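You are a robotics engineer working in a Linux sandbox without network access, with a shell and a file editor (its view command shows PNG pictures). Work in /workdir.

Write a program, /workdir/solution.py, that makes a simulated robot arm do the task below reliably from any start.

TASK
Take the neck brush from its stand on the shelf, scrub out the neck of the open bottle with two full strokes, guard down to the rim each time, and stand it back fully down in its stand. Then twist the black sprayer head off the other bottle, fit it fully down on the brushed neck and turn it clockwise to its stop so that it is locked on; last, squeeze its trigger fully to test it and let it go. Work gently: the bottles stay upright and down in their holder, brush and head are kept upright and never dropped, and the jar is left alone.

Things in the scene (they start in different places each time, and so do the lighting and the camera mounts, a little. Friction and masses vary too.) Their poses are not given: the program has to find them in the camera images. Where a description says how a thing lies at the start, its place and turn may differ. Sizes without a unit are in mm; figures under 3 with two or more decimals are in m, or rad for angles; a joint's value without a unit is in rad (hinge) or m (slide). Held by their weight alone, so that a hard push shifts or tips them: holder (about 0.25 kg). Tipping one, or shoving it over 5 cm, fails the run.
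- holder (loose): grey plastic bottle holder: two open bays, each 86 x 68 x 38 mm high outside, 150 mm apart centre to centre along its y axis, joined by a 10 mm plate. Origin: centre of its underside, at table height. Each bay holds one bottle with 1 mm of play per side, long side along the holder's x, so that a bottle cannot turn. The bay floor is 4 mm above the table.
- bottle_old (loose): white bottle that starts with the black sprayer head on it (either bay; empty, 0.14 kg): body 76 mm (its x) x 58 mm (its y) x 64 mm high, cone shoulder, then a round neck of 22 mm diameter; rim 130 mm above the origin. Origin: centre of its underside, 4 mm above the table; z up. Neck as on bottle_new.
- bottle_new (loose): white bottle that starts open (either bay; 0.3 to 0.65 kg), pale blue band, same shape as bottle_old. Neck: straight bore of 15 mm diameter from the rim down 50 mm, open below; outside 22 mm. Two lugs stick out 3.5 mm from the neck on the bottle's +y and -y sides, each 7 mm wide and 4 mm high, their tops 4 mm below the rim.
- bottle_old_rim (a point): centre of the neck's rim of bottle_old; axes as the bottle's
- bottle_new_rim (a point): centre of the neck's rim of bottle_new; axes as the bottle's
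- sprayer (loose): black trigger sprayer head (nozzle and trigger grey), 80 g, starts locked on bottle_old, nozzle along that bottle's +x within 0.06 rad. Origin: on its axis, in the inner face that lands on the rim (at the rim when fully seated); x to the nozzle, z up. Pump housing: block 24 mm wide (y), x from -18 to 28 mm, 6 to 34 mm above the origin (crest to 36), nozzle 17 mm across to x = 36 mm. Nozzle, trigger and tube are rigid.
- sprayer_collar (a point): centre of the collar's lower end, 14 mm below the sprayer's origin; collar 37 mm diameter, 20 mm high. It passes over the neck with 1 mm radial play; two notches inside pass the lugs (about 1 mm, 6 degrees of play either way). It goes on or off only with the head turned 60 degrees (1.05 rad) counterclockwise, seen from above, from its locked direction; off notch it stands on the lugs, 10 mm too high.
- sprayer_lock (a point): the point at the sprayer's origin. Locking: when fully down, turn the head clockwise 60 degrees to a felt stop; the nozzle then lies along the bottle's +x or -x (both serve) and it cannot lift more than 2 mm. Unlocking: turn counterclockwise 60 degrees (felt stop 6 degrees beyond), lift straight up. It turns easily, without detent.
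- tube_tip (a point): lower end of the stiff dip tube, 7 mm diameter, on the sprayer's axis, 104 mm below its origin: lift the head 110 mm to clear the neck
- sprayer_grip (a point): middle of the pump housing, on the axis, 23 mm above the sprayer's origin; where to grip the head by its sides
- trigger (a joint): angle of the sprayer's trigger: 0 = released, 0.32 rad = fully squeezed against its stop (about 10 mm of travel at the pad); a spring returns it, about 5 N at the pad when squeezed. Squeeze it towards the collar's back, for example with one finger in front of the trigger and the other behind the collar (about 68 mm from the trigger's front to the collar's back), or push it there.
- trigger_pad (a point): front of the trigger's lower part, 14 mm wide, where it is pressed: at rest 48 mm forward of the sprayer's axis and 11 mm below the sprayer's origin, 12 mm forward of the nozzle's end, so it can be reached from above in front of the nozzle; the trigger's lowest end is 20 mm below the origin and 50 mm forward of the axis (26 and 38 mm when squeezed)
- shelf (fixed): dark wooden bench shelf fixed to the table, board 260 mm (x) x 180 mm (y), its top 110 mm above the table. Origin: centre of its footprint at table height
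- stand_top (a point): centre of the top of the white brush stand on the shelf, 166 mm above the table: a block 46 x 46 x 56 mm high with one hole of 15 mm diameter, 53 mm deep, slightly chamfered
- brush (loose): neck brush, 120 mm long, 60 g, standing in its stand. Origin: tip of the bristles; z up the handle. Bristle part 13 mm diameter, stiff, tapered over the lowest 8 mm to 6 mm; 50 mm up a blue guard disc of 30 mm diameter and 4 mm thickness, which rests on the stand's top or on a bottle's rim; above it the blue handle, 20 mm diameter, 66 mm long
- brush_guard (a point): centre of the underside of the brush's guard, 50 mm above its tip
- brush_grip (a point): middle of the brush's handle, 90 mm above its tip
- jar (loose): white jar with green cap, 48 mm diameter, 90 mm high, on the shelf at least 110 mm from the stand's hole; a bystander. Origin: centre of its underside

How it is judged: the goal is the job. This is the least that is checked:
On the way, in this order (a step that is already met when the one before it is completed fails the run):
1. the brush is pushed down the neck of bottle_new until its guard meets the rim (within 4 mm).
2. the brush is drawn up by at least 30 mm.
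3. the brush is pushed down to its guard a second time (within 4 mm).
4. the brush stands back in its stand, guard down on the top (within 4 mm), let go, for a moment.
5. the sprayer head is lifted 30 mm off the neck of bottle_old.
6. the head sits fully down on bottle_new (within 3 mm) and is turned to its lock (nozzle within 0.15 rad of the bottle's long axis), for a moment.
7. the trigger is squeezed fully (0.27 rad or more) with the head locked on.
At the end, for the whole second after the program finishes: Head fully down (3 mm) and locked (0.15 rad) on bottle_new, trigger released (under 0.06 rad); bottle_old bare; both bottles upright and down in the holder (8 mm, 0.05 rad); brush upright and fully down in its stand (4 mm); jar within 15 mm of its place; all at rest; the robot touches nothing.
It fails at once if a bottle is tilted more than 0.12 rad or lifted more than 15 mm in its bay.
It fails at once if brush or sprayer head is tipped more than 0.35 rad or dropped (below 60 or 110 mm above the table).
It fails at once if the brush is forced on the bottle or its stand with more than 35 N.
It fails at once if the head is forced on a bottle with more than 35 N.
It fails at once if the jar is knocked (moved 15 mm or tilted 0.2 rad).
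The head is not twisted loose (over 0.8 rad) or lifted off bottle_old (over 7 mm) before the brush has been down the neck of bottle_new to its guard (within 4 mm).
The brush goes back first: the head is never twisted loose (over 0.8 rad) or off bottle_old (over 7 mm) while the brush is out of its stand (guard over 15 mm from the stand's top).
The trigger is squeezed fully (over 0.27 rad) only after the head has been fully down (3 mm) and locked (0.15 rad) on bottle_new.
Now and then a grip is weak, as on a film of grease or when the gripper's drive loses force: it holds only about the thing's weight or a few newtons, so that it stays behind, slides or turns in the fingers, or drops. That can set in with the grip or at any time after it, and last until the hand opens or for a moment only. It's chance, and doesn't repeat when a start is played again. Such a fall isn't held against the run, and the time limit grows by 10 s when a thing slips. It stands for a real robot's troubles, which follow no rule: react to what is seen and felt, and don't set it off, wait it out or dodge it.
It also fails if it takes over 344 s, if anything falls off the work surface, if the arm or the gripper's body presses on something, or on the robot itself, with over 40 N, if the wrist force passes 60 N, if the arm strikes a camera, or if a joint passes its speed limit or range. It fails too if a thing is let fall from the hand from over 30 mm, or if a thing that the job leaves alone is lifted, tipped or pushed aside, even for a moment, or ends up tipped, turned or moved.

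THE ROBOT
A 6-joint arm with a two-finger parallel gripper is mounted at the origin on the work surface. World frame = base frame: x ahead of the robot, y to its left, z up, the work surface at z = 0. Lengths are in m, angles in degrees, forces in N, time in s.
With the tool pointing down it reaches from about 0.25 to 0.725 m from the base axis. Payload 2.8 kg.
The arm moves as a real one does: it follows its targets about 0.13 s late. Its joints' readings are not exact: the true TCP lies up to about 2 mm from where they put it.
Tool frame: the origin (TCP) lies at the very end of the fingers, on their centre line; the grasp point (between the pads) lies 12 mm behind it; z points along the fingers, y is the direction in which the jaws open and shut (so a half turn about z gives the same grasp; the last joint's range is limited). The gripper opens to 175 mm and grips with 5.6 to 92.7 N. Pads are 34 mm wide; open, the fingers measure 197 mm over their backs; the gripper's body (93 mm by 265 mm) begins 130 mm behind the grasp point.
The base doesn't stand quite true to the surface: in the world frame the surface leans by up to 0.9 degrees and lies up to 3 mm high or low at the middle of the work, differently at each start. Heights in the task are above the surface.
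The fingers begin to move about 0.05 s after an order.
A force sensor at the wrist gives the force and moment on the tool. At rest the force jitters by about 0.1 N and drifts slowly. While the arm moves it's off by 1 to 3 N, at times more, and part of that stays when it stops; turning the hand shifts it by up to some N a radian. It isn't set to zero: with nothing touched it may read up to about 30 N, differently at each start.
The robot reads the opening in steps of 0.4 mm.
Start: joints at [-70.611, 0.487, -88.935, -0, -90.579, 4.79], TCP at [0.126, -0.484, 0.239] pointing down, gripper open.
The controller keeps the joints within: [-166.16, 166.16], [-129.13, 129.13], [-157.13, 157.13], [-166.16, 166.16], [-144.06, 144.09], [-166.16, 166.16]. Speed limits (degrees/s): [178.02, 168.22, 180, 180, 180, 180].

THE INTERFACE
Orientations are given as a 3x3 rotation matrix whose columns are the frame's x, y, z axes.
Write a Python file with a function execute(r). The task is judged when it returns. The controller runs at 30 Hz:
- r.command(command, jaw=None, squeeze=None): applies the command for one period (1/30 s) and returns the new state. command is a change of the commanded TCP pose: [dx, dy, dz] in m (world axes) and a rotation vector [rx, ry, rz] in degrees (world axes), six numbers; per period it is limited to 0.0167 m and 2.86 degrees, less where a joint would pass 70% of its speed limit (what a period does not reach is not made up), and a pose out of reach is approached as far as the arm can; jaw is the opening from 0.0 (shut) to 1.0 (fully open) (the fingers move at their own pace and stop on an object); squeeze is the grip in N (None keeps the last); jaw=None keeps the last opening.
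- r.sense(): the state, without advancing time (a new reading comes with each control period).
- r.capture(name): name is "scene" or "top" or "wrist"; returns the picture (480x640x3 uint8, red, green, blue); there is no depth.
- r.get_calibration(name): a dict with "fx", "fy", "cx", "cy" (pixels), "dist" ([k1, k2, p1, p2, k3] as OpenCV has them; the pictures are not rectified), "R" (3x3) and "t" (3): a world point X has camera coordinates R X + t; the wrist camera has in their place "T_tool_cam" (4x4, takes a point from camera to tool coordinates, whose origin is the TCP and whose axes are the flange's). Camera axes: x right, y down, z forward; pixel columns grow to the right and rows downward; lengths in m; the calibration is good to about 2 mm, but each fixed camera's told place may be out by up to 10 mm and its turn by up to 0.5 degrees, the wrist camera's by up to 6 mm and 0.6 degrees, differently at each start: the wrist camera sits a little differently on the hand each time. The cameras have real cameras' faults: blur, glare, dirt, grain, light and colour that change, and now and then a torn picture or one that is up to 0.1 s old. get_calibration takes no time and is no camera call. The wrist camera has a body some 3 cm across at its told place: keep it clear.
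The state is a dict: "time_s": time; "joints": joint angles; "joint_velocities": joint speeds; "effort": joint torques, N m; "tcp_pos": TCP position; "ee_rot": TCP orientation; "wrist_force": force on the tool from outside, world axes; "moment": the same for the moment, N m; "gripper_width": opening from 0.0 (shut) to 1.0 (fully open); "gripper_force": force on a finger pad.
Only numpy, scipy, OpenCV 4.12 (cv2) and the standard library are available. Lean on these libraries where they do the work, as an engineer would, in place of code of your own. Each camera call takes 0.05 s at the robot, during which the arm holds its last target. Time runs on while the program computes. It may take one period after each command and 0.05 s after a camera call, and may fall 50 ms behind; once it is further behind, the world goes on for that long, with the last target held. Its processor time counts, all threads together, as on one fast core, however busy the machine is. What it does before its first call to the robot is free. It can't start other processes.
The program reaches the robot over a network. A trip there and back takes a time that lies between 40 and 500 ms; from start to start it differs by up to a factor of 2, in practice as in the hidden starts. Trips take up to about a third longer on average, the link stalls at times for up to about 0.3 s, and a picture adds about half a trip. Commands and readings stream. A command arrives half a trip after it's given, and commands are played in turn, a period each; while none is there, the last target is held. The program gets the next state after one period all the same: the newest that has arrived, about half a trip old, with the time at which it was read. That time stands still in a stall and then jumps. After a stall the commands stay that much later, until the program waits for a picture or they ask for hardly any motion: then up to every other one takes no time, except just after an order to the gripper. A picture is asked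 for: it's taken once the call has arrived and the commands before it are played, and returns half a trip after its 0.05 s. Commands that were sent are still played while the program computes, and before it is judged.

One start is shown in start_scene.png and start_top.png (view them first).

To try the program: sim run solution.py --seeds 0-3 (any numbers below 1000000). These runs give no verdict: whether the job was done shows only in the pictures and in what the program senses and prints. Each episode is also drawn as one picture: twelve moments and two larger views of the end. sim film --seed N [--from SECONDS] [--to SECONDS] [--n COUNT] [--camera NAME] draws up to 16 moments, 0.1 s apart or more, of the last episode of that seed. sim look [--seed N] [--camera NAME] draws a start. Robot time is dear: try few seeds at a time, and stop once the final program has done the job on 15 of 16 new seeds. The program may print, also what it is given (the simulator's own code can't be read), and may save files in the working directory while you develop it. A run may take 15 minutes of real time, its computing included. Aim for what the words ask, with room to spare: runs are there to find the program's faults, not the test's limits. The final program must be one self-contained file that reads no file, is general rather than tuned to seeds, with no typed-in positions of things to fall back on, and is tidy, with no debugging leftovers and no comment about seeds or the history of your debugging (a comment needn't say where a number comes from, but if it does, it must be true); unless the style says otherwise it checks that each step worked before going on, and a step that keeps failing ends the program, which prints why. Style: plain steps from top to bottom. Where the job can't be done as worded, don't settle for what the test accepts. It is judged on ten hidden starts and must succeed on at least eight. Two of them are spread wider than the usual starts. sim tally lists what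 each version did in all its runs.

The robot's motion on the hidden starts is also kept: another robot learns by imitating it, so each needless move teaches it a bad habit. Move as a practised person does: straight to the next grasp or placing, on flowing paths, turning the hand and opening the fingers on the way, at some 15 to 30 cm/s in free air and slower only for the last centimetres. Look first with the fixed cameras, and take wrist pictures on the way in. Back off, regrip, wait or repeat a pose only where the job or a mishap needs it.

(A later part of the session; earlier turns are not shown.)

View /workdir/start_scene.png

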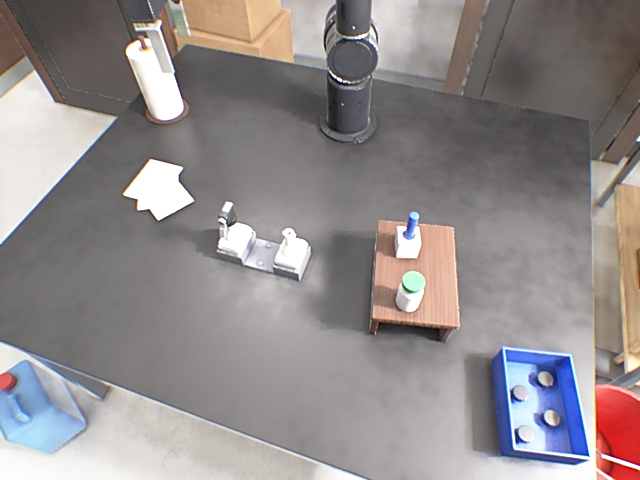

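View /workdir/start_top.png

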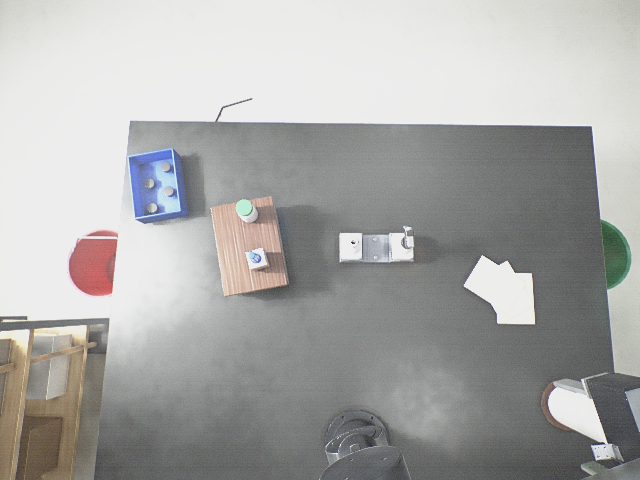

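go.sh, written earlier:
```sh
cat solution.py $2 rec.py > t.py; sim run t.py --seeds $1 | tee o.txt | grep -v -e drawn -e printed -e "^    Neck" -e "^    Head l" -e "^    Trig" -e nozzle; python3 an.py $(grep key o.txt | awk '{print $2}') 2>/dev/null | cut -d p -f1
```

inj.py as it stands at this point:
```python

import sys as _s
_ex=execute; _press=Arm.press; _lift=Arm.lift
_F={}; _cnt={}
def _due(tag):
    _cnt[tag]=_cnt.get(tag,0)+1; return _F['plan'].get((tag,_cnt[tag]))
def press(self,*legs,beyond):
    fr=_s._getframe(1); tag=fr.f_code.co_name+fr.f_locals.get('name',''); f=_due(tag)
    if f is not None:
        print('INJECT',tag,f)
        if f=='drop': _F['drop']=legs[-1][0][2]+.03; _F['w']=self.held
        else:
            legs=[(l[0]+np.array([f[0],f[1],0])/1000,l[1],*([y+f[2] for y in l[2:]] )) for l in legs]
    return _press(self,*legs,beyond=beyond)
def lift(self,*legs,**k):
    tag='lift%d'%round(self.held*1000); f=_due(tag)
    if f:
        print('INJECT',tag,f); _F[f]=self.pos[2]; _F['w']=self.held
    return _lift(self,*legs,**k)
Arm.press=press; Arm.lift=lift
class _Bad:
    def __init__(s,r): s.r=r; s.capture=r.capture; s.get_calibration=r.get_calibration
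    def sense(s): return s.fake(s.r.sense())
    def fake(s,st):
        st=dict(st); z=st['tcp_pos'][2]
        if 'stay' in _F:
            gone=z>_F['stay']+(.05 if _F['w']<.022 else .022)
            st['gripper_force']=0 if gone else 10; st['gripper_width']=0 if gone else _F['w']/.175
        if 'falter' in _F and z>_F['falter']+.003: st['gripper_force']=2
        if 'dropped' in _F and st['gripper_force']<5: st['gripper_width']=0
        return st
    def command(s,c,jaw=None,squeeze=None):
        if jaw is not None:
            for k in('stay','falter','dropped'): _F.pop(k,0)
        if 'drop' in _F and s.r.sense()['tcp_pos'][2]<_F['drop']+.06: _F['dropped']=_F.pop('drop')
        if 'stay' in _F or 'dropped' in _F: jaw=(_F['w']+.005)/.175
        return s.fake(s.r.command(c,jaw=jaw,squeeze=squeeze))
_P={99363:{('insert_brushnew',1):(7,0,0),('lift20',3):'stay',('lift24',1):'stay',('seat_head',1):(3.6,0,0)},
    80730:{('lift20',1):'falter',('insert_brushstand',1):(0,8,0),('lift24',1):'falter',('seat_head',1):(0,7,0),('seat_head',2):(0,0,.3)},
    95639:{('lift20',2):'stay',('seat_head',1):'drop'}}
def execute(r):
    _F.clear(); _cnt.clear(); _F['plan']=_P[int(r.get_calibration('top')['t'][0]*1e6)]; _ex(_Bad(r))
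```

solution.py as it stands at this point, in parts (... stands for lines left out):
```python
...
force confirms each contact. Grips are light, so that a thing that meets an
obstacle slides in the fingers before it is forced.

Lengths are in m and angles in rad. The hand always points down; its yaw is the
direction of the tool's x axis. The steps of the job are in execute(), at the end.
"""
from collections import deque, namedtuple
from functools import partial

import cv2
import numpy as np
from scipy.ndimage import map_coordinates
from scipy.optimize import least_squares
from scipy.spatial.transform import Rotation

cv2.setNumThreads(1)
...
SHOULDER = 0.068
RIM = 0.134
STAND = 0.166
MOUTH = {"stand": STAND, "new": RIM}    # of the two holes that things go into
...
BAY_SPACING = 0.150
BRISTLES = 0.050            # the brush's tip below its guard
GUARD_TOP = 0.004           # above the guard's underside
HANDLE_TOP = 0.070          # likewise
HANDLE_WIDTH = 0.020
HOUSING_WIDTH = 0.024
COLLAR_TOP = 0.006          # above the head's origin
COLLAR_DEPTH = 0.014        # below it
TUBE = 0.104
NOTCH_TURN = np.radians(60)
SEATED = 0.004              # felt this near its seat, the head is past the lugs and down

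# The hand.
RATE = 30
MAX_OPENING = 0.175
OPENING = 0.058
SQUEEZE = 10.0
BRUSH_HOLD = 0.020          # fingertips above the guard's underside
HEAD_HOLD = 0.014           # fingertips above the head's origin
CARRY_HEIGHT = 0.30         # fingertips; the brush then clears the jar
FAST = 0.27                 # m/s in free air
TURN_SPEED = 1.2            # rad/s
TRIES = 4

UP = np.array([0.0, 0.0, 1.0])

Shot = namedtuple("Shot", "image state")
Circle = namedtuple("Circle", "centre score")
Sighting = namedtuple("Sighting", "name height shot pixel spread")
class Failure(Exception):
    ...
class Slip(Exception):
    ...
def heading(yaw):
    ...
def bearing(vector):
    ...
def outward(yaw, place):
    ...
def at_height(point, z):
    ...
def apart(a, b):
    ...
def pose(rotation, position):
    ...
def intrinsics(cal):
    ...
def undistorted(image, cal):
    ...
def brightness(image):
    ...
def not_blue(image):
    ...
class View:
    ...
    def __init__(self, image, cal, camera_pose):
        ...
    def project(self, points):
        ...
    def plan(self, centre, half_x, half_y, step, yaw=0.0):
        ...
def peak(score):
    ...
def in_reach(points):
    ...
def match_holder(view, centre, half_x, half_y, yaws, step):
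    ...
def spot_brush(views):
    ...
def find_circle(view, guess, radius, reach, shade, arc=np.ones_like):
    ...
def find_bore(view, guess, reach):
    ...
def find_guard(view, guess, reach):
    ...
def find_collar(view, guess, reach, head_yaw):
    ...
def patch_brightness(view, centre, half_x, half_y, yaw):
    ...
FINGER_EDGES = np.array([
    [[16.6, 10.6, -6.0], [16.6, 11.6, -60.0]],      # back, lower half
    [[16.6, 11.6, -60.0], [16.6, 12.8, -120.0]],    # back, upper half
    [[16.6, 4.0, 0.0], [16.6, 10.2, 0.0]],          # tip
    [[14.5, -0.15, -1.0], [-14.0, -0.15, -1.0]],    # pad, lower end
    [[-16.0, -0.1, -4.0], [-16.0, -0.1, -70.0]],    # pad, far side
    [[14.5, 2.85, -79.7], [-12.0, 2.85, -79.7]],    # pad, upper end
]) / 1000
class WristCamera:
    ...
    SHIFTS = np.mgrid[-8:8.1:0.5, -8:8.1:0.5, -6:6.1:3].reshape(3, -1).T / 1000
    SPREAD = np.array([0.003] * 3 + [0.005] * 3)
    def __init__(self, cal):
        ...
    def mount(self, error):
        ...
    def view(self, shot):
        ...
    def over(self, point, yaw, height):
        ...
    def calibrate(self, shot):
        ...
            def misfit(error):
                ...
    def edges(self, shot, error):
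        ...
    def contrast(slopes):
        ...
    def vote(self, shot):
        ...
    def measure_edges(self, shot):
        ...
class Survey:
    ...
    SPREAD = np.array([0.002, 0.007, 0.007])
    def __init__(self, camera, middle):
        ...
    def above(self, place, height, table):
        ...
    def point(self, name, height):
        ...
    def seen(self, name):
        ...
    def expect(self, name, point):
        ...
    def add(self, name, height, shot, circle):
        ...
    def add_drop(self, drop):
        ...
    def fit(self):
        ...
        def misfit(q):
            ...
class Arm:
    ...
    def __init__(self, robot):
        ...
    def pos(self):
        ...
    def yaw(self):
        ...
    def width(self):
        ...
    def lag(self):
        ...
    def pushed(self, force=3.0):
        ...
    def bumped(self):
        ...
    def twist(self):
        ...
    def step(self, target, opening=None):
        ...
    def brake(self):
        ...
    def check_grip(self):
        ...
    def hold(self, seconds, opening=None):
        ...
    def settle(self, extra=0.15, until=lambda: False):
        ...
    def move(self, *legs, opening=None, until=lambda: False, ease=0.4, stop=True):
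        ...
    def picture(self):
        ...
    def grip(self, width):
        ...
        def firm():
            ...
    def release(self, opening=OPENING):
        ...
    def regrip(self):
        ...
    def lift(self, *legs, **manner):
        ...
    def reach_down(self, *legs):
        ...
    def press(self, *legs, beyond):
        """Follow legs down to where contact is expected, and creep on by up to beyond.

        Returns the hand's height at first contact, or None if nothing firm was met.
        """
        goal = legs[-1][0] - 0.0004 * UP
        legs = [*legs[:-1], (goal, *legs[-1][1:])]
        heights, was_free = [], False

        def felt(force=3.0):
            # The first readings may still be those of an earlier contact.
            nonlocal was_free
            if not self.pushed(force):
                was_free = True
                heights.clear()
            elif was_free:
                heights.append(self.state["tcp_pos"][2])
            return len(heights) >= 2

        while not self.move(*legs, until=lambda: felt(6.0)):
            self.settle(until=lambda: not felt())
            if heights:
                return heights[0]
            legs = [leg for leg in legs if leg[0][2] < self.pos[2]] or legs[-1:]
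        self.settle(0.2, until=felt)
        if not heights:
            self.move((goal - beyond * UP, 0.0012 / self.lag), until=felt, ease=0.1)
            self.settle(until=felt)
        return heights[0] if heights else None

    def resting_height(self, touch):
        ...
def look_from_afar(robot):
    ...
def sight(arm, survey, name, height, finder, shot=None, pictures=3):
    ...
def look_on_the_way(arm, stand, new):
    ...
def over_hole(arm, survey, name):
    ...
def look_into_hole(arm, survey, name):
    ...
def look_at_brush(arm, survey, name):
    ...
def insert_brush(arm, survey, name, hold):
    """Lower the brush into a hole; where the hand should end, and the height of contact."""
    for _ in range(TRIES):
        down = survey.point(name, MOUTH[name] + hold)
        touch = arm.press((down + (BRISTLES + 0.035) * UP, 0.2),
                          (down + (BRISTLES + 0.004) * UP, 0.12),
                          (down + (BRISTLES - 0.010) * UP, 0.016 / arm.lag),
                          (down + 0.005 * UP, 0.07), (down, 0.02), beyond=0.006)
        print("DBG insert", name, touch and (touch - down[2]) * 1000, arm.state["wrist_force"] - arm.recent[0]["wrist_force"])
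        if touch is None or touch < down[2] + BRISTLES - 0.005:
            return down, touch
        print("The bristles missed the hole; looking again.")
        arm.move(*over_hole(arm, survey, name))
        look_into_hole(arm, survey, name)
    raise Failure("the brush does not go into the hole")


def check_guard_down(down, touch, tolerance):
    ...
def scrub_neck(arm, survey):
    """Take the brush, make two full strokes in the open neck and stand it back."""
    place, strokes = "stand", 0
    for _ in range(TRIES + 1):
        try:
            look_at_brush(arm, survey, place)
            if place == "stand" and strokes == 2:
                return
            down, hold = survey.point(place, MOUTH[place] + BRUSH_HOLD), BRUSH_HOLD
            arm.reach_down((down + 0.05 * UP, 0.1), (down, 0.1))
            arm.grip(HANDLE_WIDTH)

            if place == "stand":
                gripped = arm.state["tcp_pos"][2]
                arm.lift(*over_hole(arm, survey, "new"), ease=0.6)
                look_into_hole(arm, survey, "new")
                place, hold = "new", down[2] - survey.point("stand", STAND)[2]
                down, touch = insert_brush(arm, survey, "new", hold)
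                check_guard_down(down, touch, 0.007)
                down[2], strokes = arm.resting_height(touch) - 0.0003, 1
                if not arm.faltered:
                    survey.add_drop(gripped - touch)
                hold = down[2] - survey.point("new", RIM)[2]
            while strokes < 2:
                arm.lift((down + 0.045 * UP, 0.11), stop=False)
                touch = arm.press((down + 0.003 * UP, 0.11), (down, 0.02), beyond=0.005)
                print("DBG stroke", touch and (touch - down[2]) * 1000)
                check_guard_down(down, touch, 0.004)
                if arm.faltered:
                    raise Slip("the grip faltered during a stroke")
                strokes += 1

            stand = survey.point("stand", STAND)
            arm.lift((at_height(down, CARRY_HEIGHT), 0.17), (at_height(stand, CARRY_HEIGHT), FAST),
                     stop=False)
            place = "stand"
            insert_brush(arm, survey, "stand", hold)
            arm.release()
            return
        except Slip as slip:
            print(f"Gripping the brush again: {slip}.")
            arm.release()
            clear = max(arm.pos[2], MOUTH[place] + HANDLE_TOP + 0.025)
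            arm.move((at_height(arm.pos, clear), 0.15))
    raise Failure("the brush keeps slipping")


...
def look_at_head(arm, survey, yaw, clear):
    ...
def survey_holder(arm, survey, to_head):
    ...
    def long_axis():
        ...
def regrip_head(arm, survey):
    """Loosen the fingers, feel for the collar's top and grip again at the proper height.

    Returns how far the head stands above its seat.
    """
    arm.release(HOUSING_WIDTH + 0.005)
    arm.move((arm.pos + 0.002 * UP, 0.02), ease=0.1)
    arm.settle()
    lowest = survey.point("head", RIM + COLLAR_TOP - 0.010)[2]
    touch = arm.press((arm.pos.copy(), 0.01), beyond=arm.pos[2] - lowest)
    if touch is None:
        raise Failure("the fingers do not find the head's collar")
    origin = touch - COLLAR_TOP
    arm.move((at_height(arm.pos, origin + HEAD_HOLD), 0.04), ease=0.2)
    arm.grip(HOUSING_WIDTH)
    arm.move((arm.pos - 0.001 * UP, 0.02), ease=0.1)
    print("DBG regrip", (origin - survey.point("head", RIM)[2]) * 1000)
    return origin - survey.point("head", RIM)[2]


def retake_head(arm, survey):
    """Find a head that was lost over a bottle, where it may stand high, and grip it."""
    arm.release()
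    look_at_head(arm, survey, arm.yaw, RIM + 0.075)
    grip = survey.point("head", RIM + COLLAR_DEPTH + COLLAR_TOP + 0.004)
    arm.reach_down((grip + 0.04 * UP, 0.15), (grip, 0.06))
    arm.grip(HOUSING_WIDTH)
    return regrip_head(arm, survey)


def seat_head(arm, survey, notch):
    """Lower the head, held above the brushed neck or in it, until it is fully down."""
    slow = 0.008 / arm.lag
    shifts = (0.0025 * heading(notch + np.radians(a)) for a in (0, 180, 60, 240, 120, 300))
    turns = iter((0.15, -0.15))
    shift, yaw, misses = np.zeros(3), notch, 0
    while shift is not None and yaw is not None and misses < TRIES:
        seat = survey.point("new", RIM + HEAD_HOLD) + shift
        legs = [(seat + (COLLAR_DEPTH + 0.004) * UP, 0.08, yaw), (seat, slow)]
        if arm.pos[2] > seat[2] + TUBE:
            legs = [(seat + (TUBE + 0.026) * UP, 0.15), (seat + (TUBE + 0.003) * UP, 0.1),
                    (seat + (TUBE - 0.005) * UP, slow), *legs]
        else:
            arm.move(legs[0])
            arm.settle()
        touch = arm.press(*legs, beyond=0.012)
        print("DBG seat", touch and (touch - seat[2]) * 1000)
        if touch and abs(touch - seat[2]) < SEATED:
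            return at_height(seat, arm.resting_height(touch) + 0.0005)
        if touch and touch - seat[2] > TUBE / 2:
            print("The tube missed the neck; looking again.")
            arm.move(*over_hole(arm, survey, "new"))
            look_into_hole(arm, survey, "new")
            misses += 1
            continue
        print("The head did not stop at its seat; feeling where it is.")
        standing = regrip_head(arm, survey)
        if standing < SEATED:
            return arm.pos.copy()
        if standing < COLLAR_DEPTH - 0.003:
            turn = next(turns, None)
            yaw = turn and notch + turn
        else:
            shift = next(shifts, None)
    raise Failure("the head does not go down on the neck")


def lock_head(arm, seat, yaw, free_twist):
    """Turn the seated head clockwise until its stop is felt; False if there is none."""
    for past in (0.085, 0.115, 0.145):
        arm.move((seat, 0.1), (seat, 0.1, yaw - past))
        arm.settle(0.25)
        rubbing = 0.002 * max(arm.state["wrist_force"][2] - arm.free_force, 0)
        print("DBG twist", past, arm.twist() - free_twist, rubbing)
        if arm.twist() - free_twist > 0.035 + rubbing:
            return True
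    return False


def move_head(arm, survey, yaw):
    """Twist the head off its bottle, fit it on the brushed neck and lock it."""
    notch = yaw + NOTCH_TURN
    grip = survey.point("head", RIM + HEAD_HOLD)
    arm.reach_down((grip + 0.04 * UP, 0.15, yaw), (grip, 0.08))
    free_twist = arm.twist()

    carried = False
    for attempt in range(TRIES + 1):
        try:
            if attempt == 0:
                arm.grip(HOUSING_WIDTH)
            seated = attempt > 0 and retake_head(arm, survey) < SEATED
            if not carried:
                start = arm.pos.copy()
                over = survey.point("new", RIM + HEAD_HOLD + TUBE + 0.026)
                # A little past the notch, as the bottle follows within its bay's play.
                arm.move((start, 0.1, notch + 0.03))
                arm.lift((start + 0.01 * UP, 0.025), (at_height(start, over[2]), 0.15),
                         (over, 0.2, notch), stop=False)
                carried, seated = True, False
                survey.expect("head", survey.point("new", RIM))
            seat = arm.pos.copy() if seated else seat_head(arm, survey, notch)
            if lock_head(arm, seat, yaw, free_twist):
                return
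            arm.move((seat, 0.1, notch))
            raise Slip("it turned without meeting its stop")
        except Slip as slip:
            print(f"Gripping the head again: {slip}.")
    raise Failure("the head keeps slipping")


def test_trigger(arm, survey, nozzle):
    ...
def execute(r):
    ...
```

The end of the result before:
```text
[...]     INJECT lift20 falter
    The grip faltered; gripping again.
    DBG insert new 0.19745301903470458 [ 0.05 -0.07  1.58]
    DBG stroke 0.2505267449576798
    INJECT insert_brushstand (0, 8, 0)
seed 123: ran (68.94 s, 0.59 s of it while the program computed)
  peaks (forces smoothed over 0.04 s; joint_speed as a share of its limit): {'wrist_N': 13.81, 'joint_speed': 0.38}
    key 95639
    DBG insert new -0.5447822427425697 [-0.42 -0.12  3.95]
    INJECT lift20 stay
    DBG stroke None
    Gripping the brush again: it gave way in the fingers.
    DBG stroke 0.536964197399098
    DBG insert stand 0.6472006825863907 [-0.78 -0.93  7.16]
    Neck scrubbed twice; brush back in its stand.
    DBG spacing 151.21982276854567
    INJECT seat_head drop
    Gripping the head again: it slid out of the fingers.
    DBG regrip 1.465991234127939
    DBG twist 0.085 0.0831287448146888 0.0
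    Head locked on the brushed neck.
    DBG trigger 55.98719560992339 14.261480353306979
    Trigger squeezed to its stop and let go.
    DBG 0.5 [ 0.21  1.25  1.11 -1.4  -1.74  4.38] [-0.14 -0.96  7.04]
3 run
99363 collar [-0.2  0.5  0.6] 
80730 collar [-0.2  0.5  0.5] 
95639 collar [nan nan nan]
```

```bash
cd /workdir; python3 plot.py 99363 46 58 m1.png; python3 plot.py 80730 24 28 m2.png
```

View /workdir/m1.png

View /workdir/m2.png

```text
Traceback (most recent call last):
  File "/workdir/plot.py", line 11, in <module>
    for k in range(int(T[0])+1,int(T[-1])+1):
                       ~^^^
IndexError: index 0 is out of bounds for axis 0 with size 0
```

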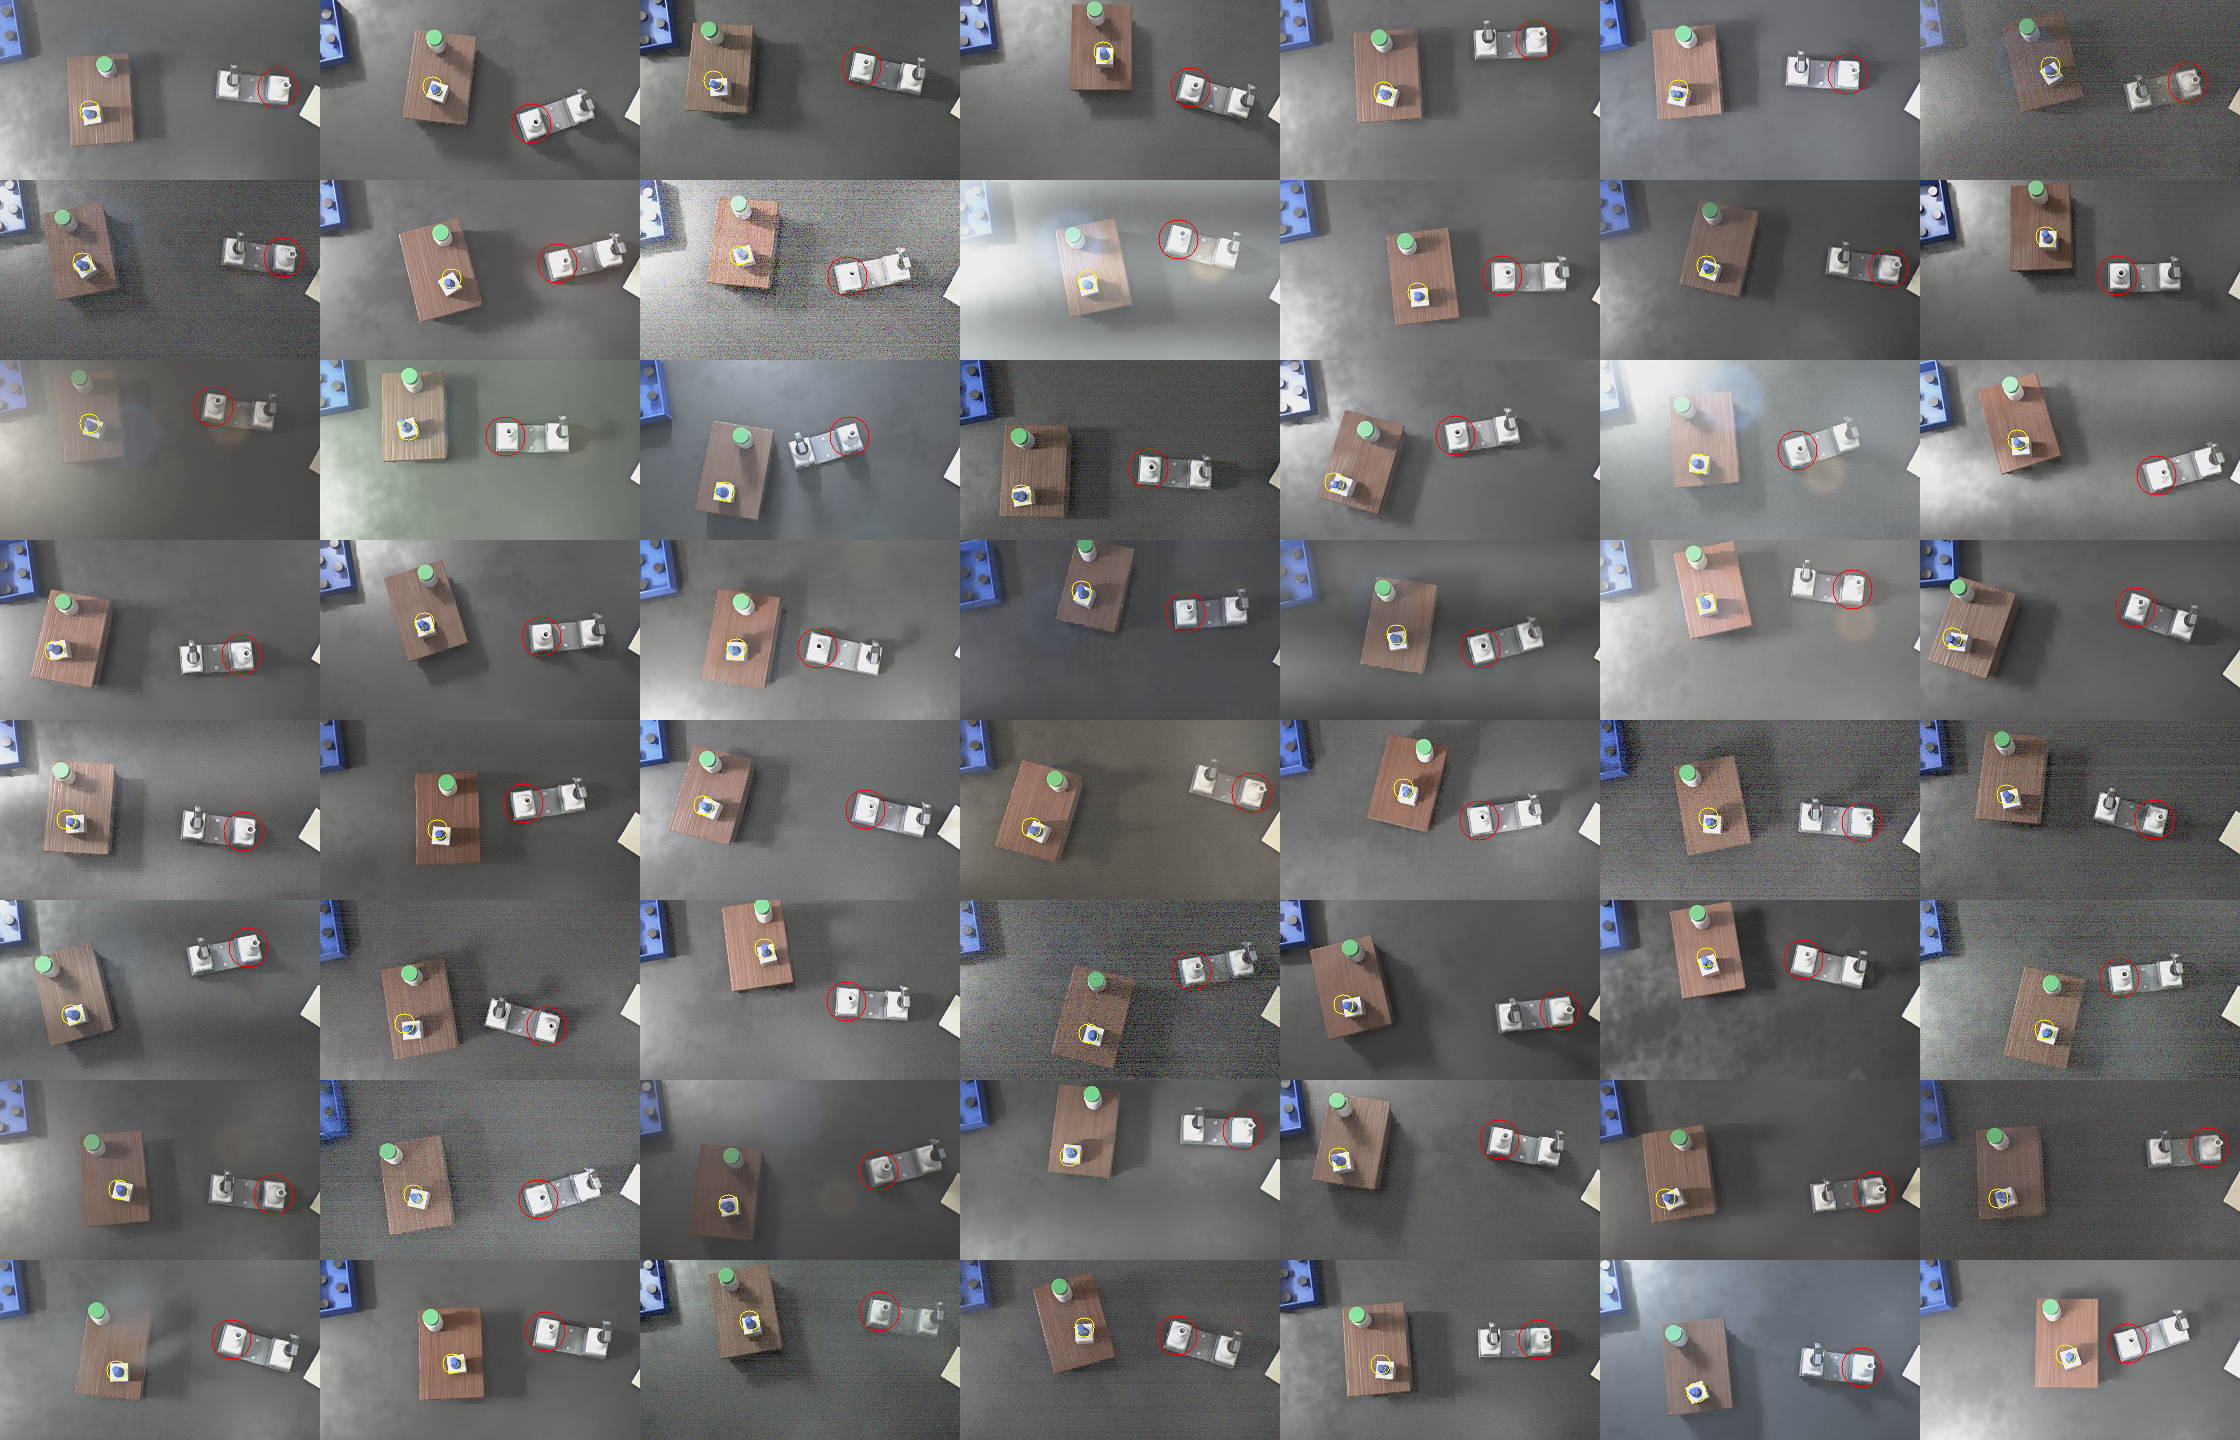

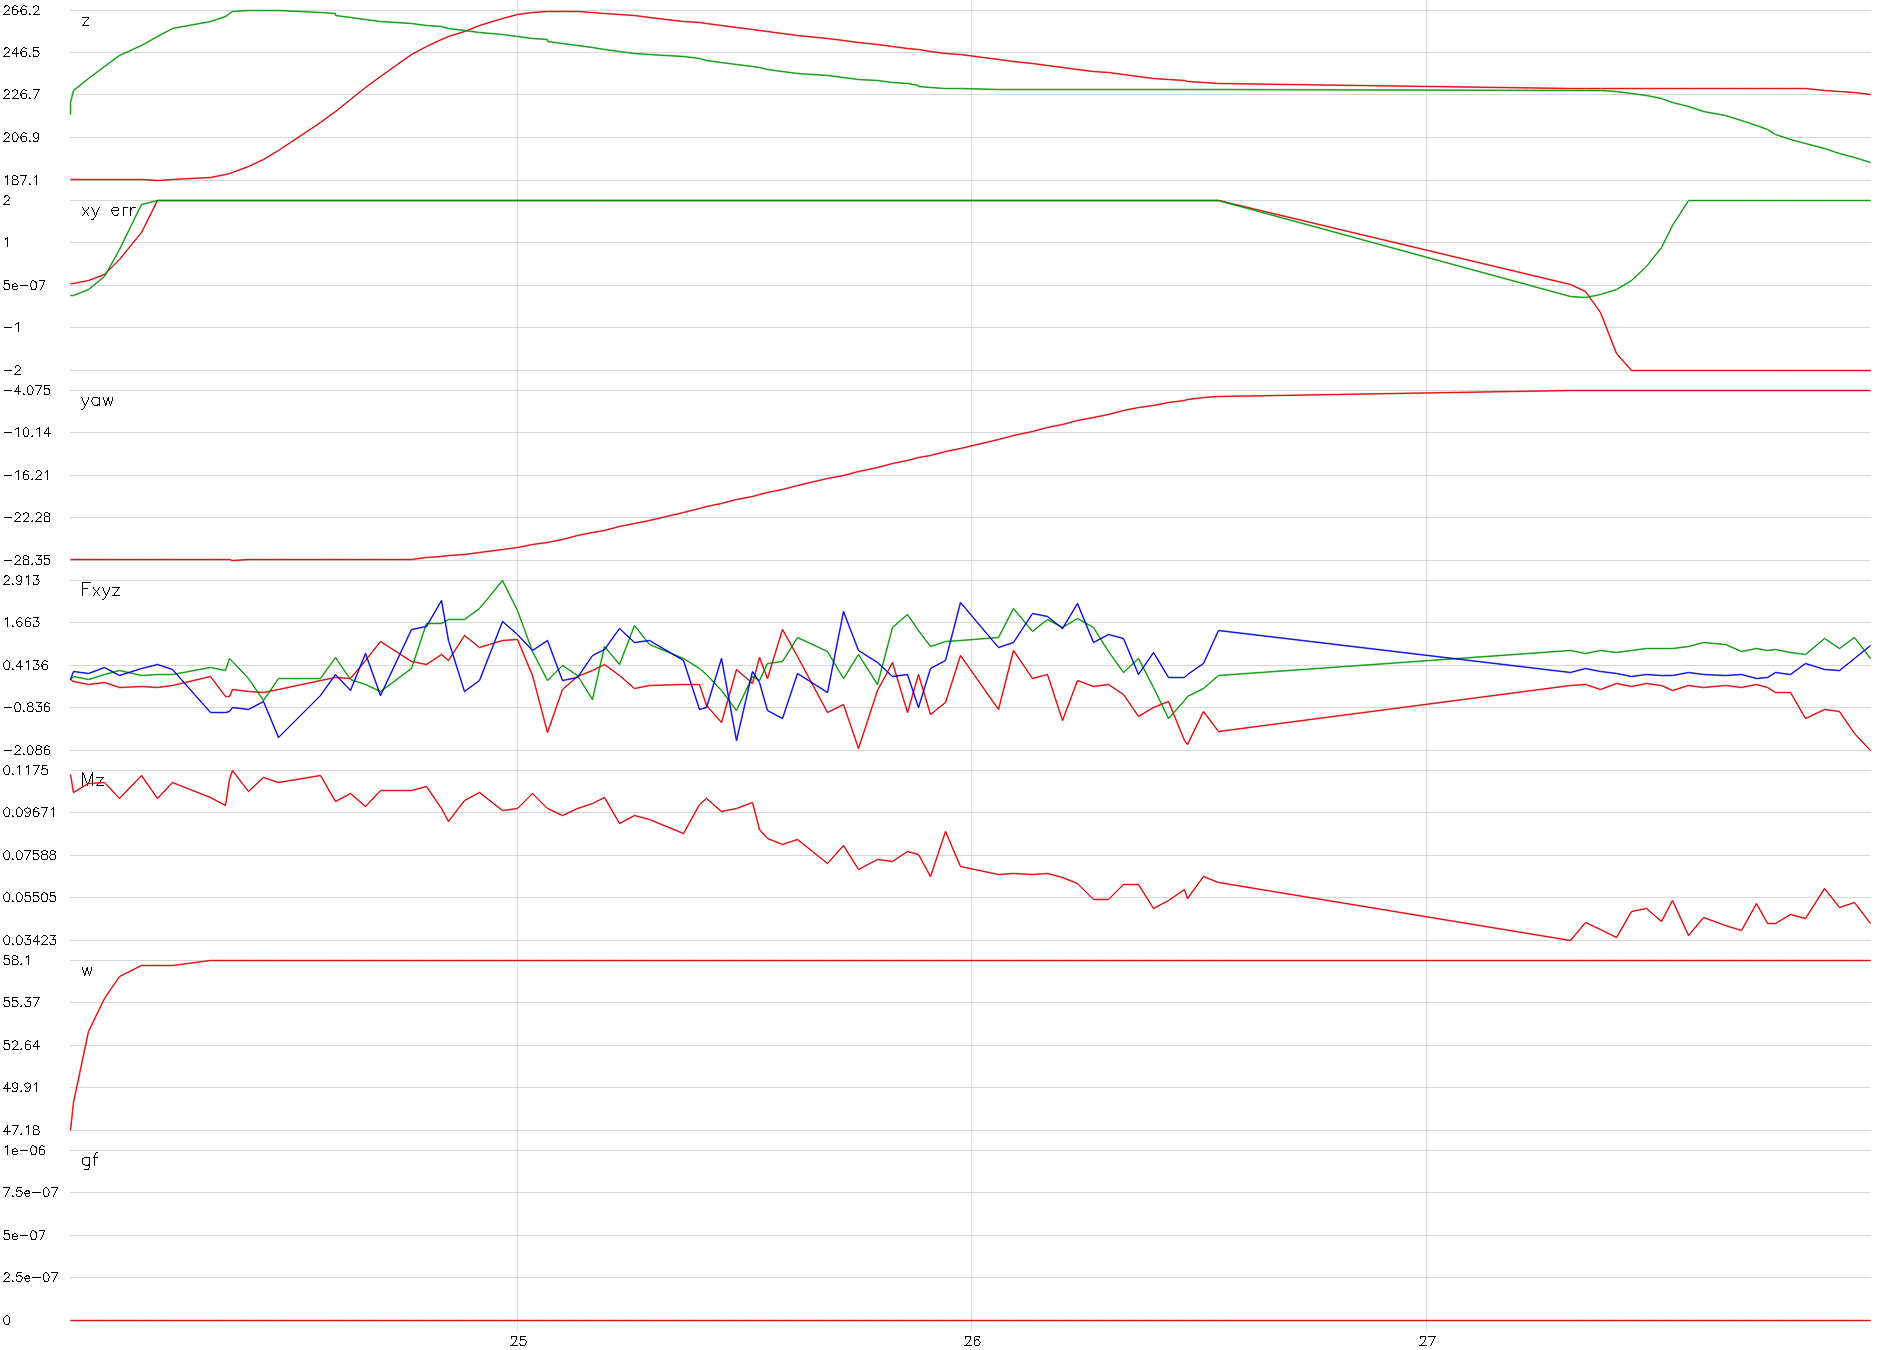

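```bash
cd /workdir; cat > e5.py <<'E'
exec(open('ed.py').read())
rep("HEAD_HOLD = 0.014 ","HEAD_HOLD = 0.015 ")
rep("SEATED = 0.004 ","SEATED = 0.005 ")
between("        heights, was_free = [], False","            return len(heights) >= 2",'''        current = self.state["time_s"] + self.lag   # earlier readings are of the move before
        heights = []

        def felt(force=3.0):
            if self.pushed(force) and self.state["time_s"] > current:
                heights.append(self.state["tcp_pos"][2])
            else:
                heights.clear()
''')
rep('''(down + (BRISTLES - 0.010) * UP, 0.016 / arm.lag)''','''(down + (BRISTLES - 0.015) * UP, 0.011 / arm.lag)''')
rep("slow = 0.008 / arm.lag","slow = 0.006 / arm.lag")
rep("(TUBE - 0.005) * UP, slow)","(TUBE - 0.009) * UP, slow)")
rep("arm.move((arm.pos + 0.002 * UP, 0.02), ease=0.1)","arm.move((arm.pos + 0.003 * UP, 0.02), ease=0.1)")
between('def seat_head','def lock_head','''def seat_head(arm, survey, notch):
    """Lower the head, held above the brushed neck or in it, until it is fully down."""
    slow = 0.006 / arm.lag
    shifts = cycle(0.0025 * heading(notch + np.radians(a)) for a in (0, 180, 60, 240, 120, 300))
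    turns = cycle((0.15, -0.15, 0.0))
    shift, turn = np.zeros(3), 0.0
    for _ in range(2 * TRIES):
        seat = survey.point("new", RIM + HEAD_HOLD) + shift
        legs = [(seat + (COLLAR_DEPTH + 0.003) * UP, 0.08, notch + turn), (seat, slow)]
        if arm.pos[2] > seat[2] + TUBE:
            legs = [(seat + (TUBE + CLEARANCE) * UP, 0.15), (seat + (TUBE + 0.003) * UP, 0.1),
                    (seat + (TUBE - 0.009) * UP, slow), *legs]
        else:
            arm.move(legs.pop(0))
        touch = arm.press(*legs, beyond=0.012)
        print("DBG seat", touch and (touch - seat[2]) * 1000)
        if touch and abs(touch - seat[2]) < SEATED:
            return at_height(seat, arm.resting_height(touch) + 0.0005)
        if touch and touch - seat[2] > TUBE / 2:
            print("The tube missed the neck; looking again.")
            arm.move(*over_hole(arm, survey, "new"))
            look_into_hole(arm, survey, "new")
            continue
        print("The head did not stop at its seat; feeling where it is.")
        standing = regrip_head(arm, survey)
        if standing < SEATED:
            return arm.pos.copy()
        if standing < COLLAR_DEPTH - 0.001:     # on the lugs
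            turn = next(turns)
        else:                                   # on the rim
            shift = next(shifts)
    raise Failure("the head does not go down on the neck")


''')
rep("RIM + HEAD_HOLD + TUBE + 0.026)","RIM + HEAD_HOLD + TUBE + CLEARANCE)")
rep("CARRY_HEIGHT = 0.30 ","CLEARANCE = 0.026           # of the carried tube above the rims\nCARRY_HEIGHT = 0.30 ")
rep("from functools import partial\n","from functools import partial\nfrom itertools import cycle\n")
save()
E
python3 e5.py && sed -i "s/('insert_brushnew',1):(7,0,0),('lift20',3):'stay',('lift24',1):'stay',/('insert_brushnew',1):(0,9,0),/" inj.py && sh go.sh 126,130 inj.py | grep -v "DBG sight"
```

```text
seed 126: ran (65.35 s, 0.39 s of it while the program computed)
  peaks (forces smoothed over 0.04 s; joint_speed as a share of its limit): {'wrist_N': 34.38, 'joint_speed': 0.38}
    key 99363
    INJECT insert_brushnew (0, 9, 0)
    DBG insert new 51.6648588661528 [-0.07  0.    0.56]
    The bristles missed the hole; looking again.
    DBG insert new -5.185439085647059 [-0.81  0.26  3.43]
    DBG stroke 0.2784235429697801
    DBG insert stand -5.183511299992505 [-0.93  0.43  3.29]
    Neck scrubbed twice; brush back in its stand.
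    DBG spacing 150.75574534612667
    INJECT seat_head (3.6, 0, 0)
    DBG seat 10.241895135489148
    The head did not stop at its seat; feeling where it is.
    DBG regrip 16.217009091914203
    DBG seat 14.066368221825998
    The head did not stop at its seat; feeling where it is.
    DBG regrip 2.6587725314384247
    DBG twist 0.085 0.08012505371885019 0.0
    Head locked on the brushed neck.
    DBG trigger 55.98719560992339 13.415480713477699
    Trigger squeezed to its stop and let go.
    DBG 0.43333333333333335 [ 1.59  2.76 -1.41  2.43 -7.17  0.93] [-0.75 -3.2  15.1 ]
seed 130: ran (116.63 s, 0.39 s of it while the program computed)
  peaks (forces smoothed over 0.04 s; joint_speed as a share of its limit): {'wrist_N': 22.25, 'joint_speed': 0.38}
    key 80730
    INJECT lift20 falter
    The grip faltered; gripping again.
    DBG insert new 0.18038517171886648 [ 0.16 -0.02  1.62]
    DBG stroke 0.3009217752979465
    INJECT insert_brushstand (0, 8, 0)
    DBG insert stand 49.91988672272929 [-0.3  -0.21  0.11]
    The bristles missed the hole; looking again.
    DBG insert stand None [-0.03  0.02 -0.06]
    Neck scrubbed twice; brush back in its stand.
    DBG spacing 151.33678675817896
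    INJECT lift24 falter
    The grip faltered; gripping again.
    INJECT seat_head (0, 7, 0)
    DBG seat 24.637513225681694
    The head did not stop at its seat; feeling where it is.
    DBG regrip 20.32927288037523
    INJECT seat_head (0, 0, 0.3)
    DBG seat 18.0573946431484
    The head did not stop at its seat; feeling where it is.
    DBG regrip 19.822371969820423
    DBG seat 17.817204648891277
    The head did not stop at its seat; feeling where it is.
    DBG regrip 19.270749303336306
    DBG seat 17.458616070168492
    The head did not stop at its seat; feeling where it is.
    DBG regrip 19.065351163584378
    DBG seat 17.354344247512643
    The head did not stop at its seat; feeling where it is.
    DBG regrip 19.75634576987173
    DBG seat 17.678612166057402
    The head did not stop at its seat; feeling where it is.
    DBG regrip 18.373041920765694
    DBG seat 16.093810054451374
    The head did not stop at its seat; feeling where it is.
    DBG regrip 17.319061518354772
    DBG seat 15.886493318461259
    The head did not stop at its seat; feeling where it is.
    DBG regrip 17.06616588007781
    Stopped: the head does not go down on the neck.
2 run
99363 collar [nan nan nan] 
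80730 collar [nan nan nan]
```

```bash
cd /workdir; python3 plot.py 99363 39 60 m1.png
```

View /workdir/m1.png

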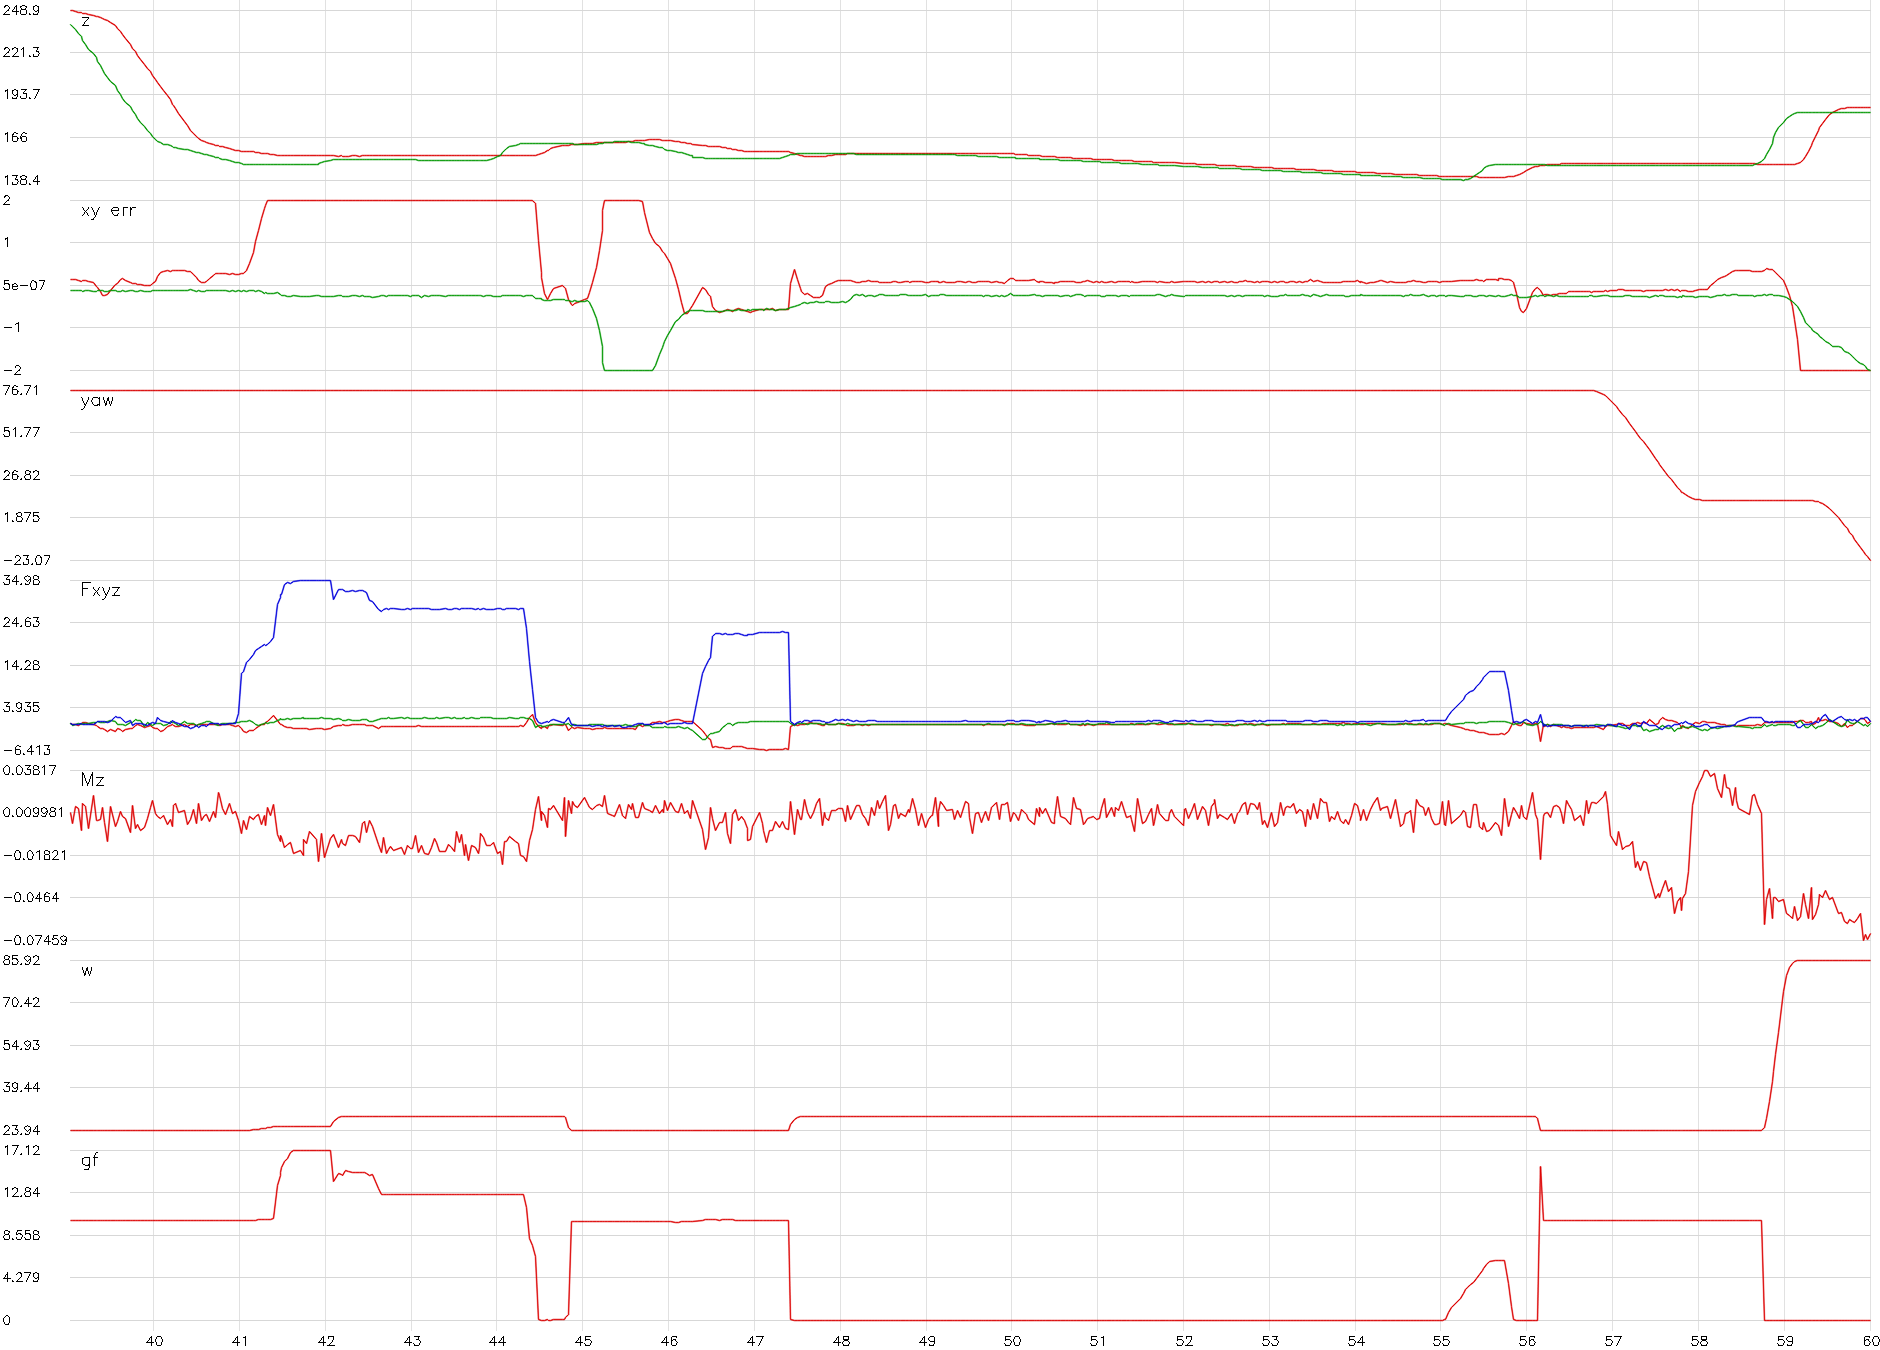

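```bash
cd /workdir; cat > e6.py <<'E'
exec(open('ed.py').read())
rep("arm.move((arm.pos + 0.003 * UP, 0.02), ease=0.1)",'arm.move((at_height(arm.pos, arm.state["tcp_pos"][2] + 0.003), 0.03), ease=0.1)')
rep("                if not arm.faltered:\n                    survey.add_drop","                if unmoved:\n                    survey.add_drop")
rep("                down[2], strokes = arm.resting","                unmoved = not arm.faltered and abs(touch - down[2]) < 0.004\n                down[2], strokes = arm.resting")
rep('''    shifts = cycle(0.0025 * heading(notch + np.radians(a)) for a in (0, 180, 60, 240, 120, 300))
''','''    shifts = cycle([np.zeros(3), *(0.0025 * heading(notch + a * np.pi / 2) for a in (0, 2, 1, 3))])
''')
rep('''        if standing < SEATED:
            return arm.pos.copy()
        if standing < COLLAR_DEPTH - 0.001:     # on the lugs
            turn = next(turns)
        else:                                   # on the rim
            shift = next(shifts)
''','''        if standing > COLLAR_DEPTH - 0.001:     # on the rim: take it by its middle again
            survey.expect("head", seat)
            standing, shift = retake_head(arm, survey), next(shifts)
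        elif standing > SEATED:                 # on the lugs
            turn = next(turns)
        if standing < SEATED:
            return arm.pos.copy()
''')
rep('''    grip = survey.point("head", RIM + COLLAR_DEPTH + COLLAR_TOP + 0.004)''','''    grip = survey.point("head", RIM + COLLAR_DEPTH + COLLAR_TOP + 0.006)''')
rep("        else:\n            arm.move(legs.pop(0))","        else:\n            arm.move((arm.pos + 0.004 * UP, 0.02), (seat + (COLLAR_DEPTH + 0.006) * UP, 0.02, notch + turn))\n            legs = legs[1:]")
rep("for _ in range(2 * TRIES):","for _ in range(TRIES + 2):")
save()
E
python3 e6.py && python3 - <<'E'
s=open('/workdir/inj.py').read()
i=s.index('_P={'); j=s.index('def execute')
s=s[:i]+"""_P={99363:{('seat_head',1):(4.5,0,0)},80730:{('seat_head',1):(0,7,0)},95639:{('seat_head',1):(0,0,.3),('seat_head',2):(0,0,0)}}
"""+s[j:]
open('/workdir/inj.py','w').write(s)
E
sh go.sh 126,130,123 inj.py | grep -v -e "DBG sight [sn]" -e "DBG insert" -e stroke
```

```text
seed 126: ran (52.82 s, 0.43 s of it while the program computed)
  peaks (forces smoothed over 0.04 s; joint_speed as a share of its limit): {'wrist_N': 22.88, 'joint_speed': 0.38}
    key 99363
    Neck scrubbed twice; brush back in its stand.
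    DBG sight head [ 1.94 -1.44  0.  ] 0.89
    DBG spacing 151.23486244009007
    INJECT seat_head (4.5, 0, 0)
    DBG seat 13.343190306787294
    The head did not stop at its seat; feeling where it is.
    DBG regrip 2.185455653415297
    DBG twist 0.085 0.03352932372156977 0.0
    DBG twist 0.115 0.06683123854057674 0.0
    Head locked on the brushed neck.
    DBG trigger 55.63507488281696 13.550510207721231
    Trigger squeezed to its stop and let go.
    DBG 0.43333333333333335 [ 1.61  2.67 -1.38  2.04 -7.25  0.8 ] [-1.9   1.41 -4.58]
seed 130: ran (47.98 s, 0.31 s of it while the program computed)
  peaks (forces smoothed over 0.04 s; joint_speed as a share of its limit): {'wrist_N': 15.17, 'joint_speed': 0.38}
    key 80730
    Neck scrubbed twice; brush back in its stand.
    DBG sight head [ 3.52 -0.77  0.  ] 0.87
    DBG spacing 151.06712501631057
    INJECT seat_head (0, 7, 0)
    DBG seat -0.4208299498046908
    DBG twist 0.085 0.11796342313766525 0.0
    Head locked on the brushed neck.
    DBG trigger 55.28295415571052 14.205734089851028
    Trigger squeezed to its stop and let go.
    DBG 0.5333333333333333 [ 2.07 -4.4  -2.29 -0.51 -0.56  8.18] [0.46 2.03 4.23]
seed 123: ran (61.21 s, 0.38 s of it while the program computed)
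  peaks (forces smoothed over 0.04 s; joint_speed as a share of its limit): {'wrist_N': 22.64, 'joint_speed': 0.38}
    key 95639
    The grip faltered; gripping again.
    Neck scrubbed twice; brush back in its stand.
    DBG sight head [-2.61  0.2   0.  ] 0.89
    DBG spacing 151.19324219512762
    INJECT seat_head (0, 0, 0.3)
    DBG seat 9.856720497709526
    The head did not stop at its seat; feeling where it is.
    DBG regrip 9.19864388200381
    INJECT seat_head (0, 0, 0)
    DBG seat -0.38371392601704857
    DBG twist 0.085 0.11869545275666216 0.0016996990700429784
    Head locked on the brushed neck.
    DBG trigger 55.63507488281696 13.556943337953271
    Trigger squeezed to its stop and let go.
    DBG 0.5 [ 0.16  1.27  0.83 -0.87 -1.02  3.29] [-0.05 -0.75  5.08]
3 run
99363 collar [nan nan nan] 
80730 collar [nan nan nan] 
95639 collar [-2.3  2.6 14.3]
```

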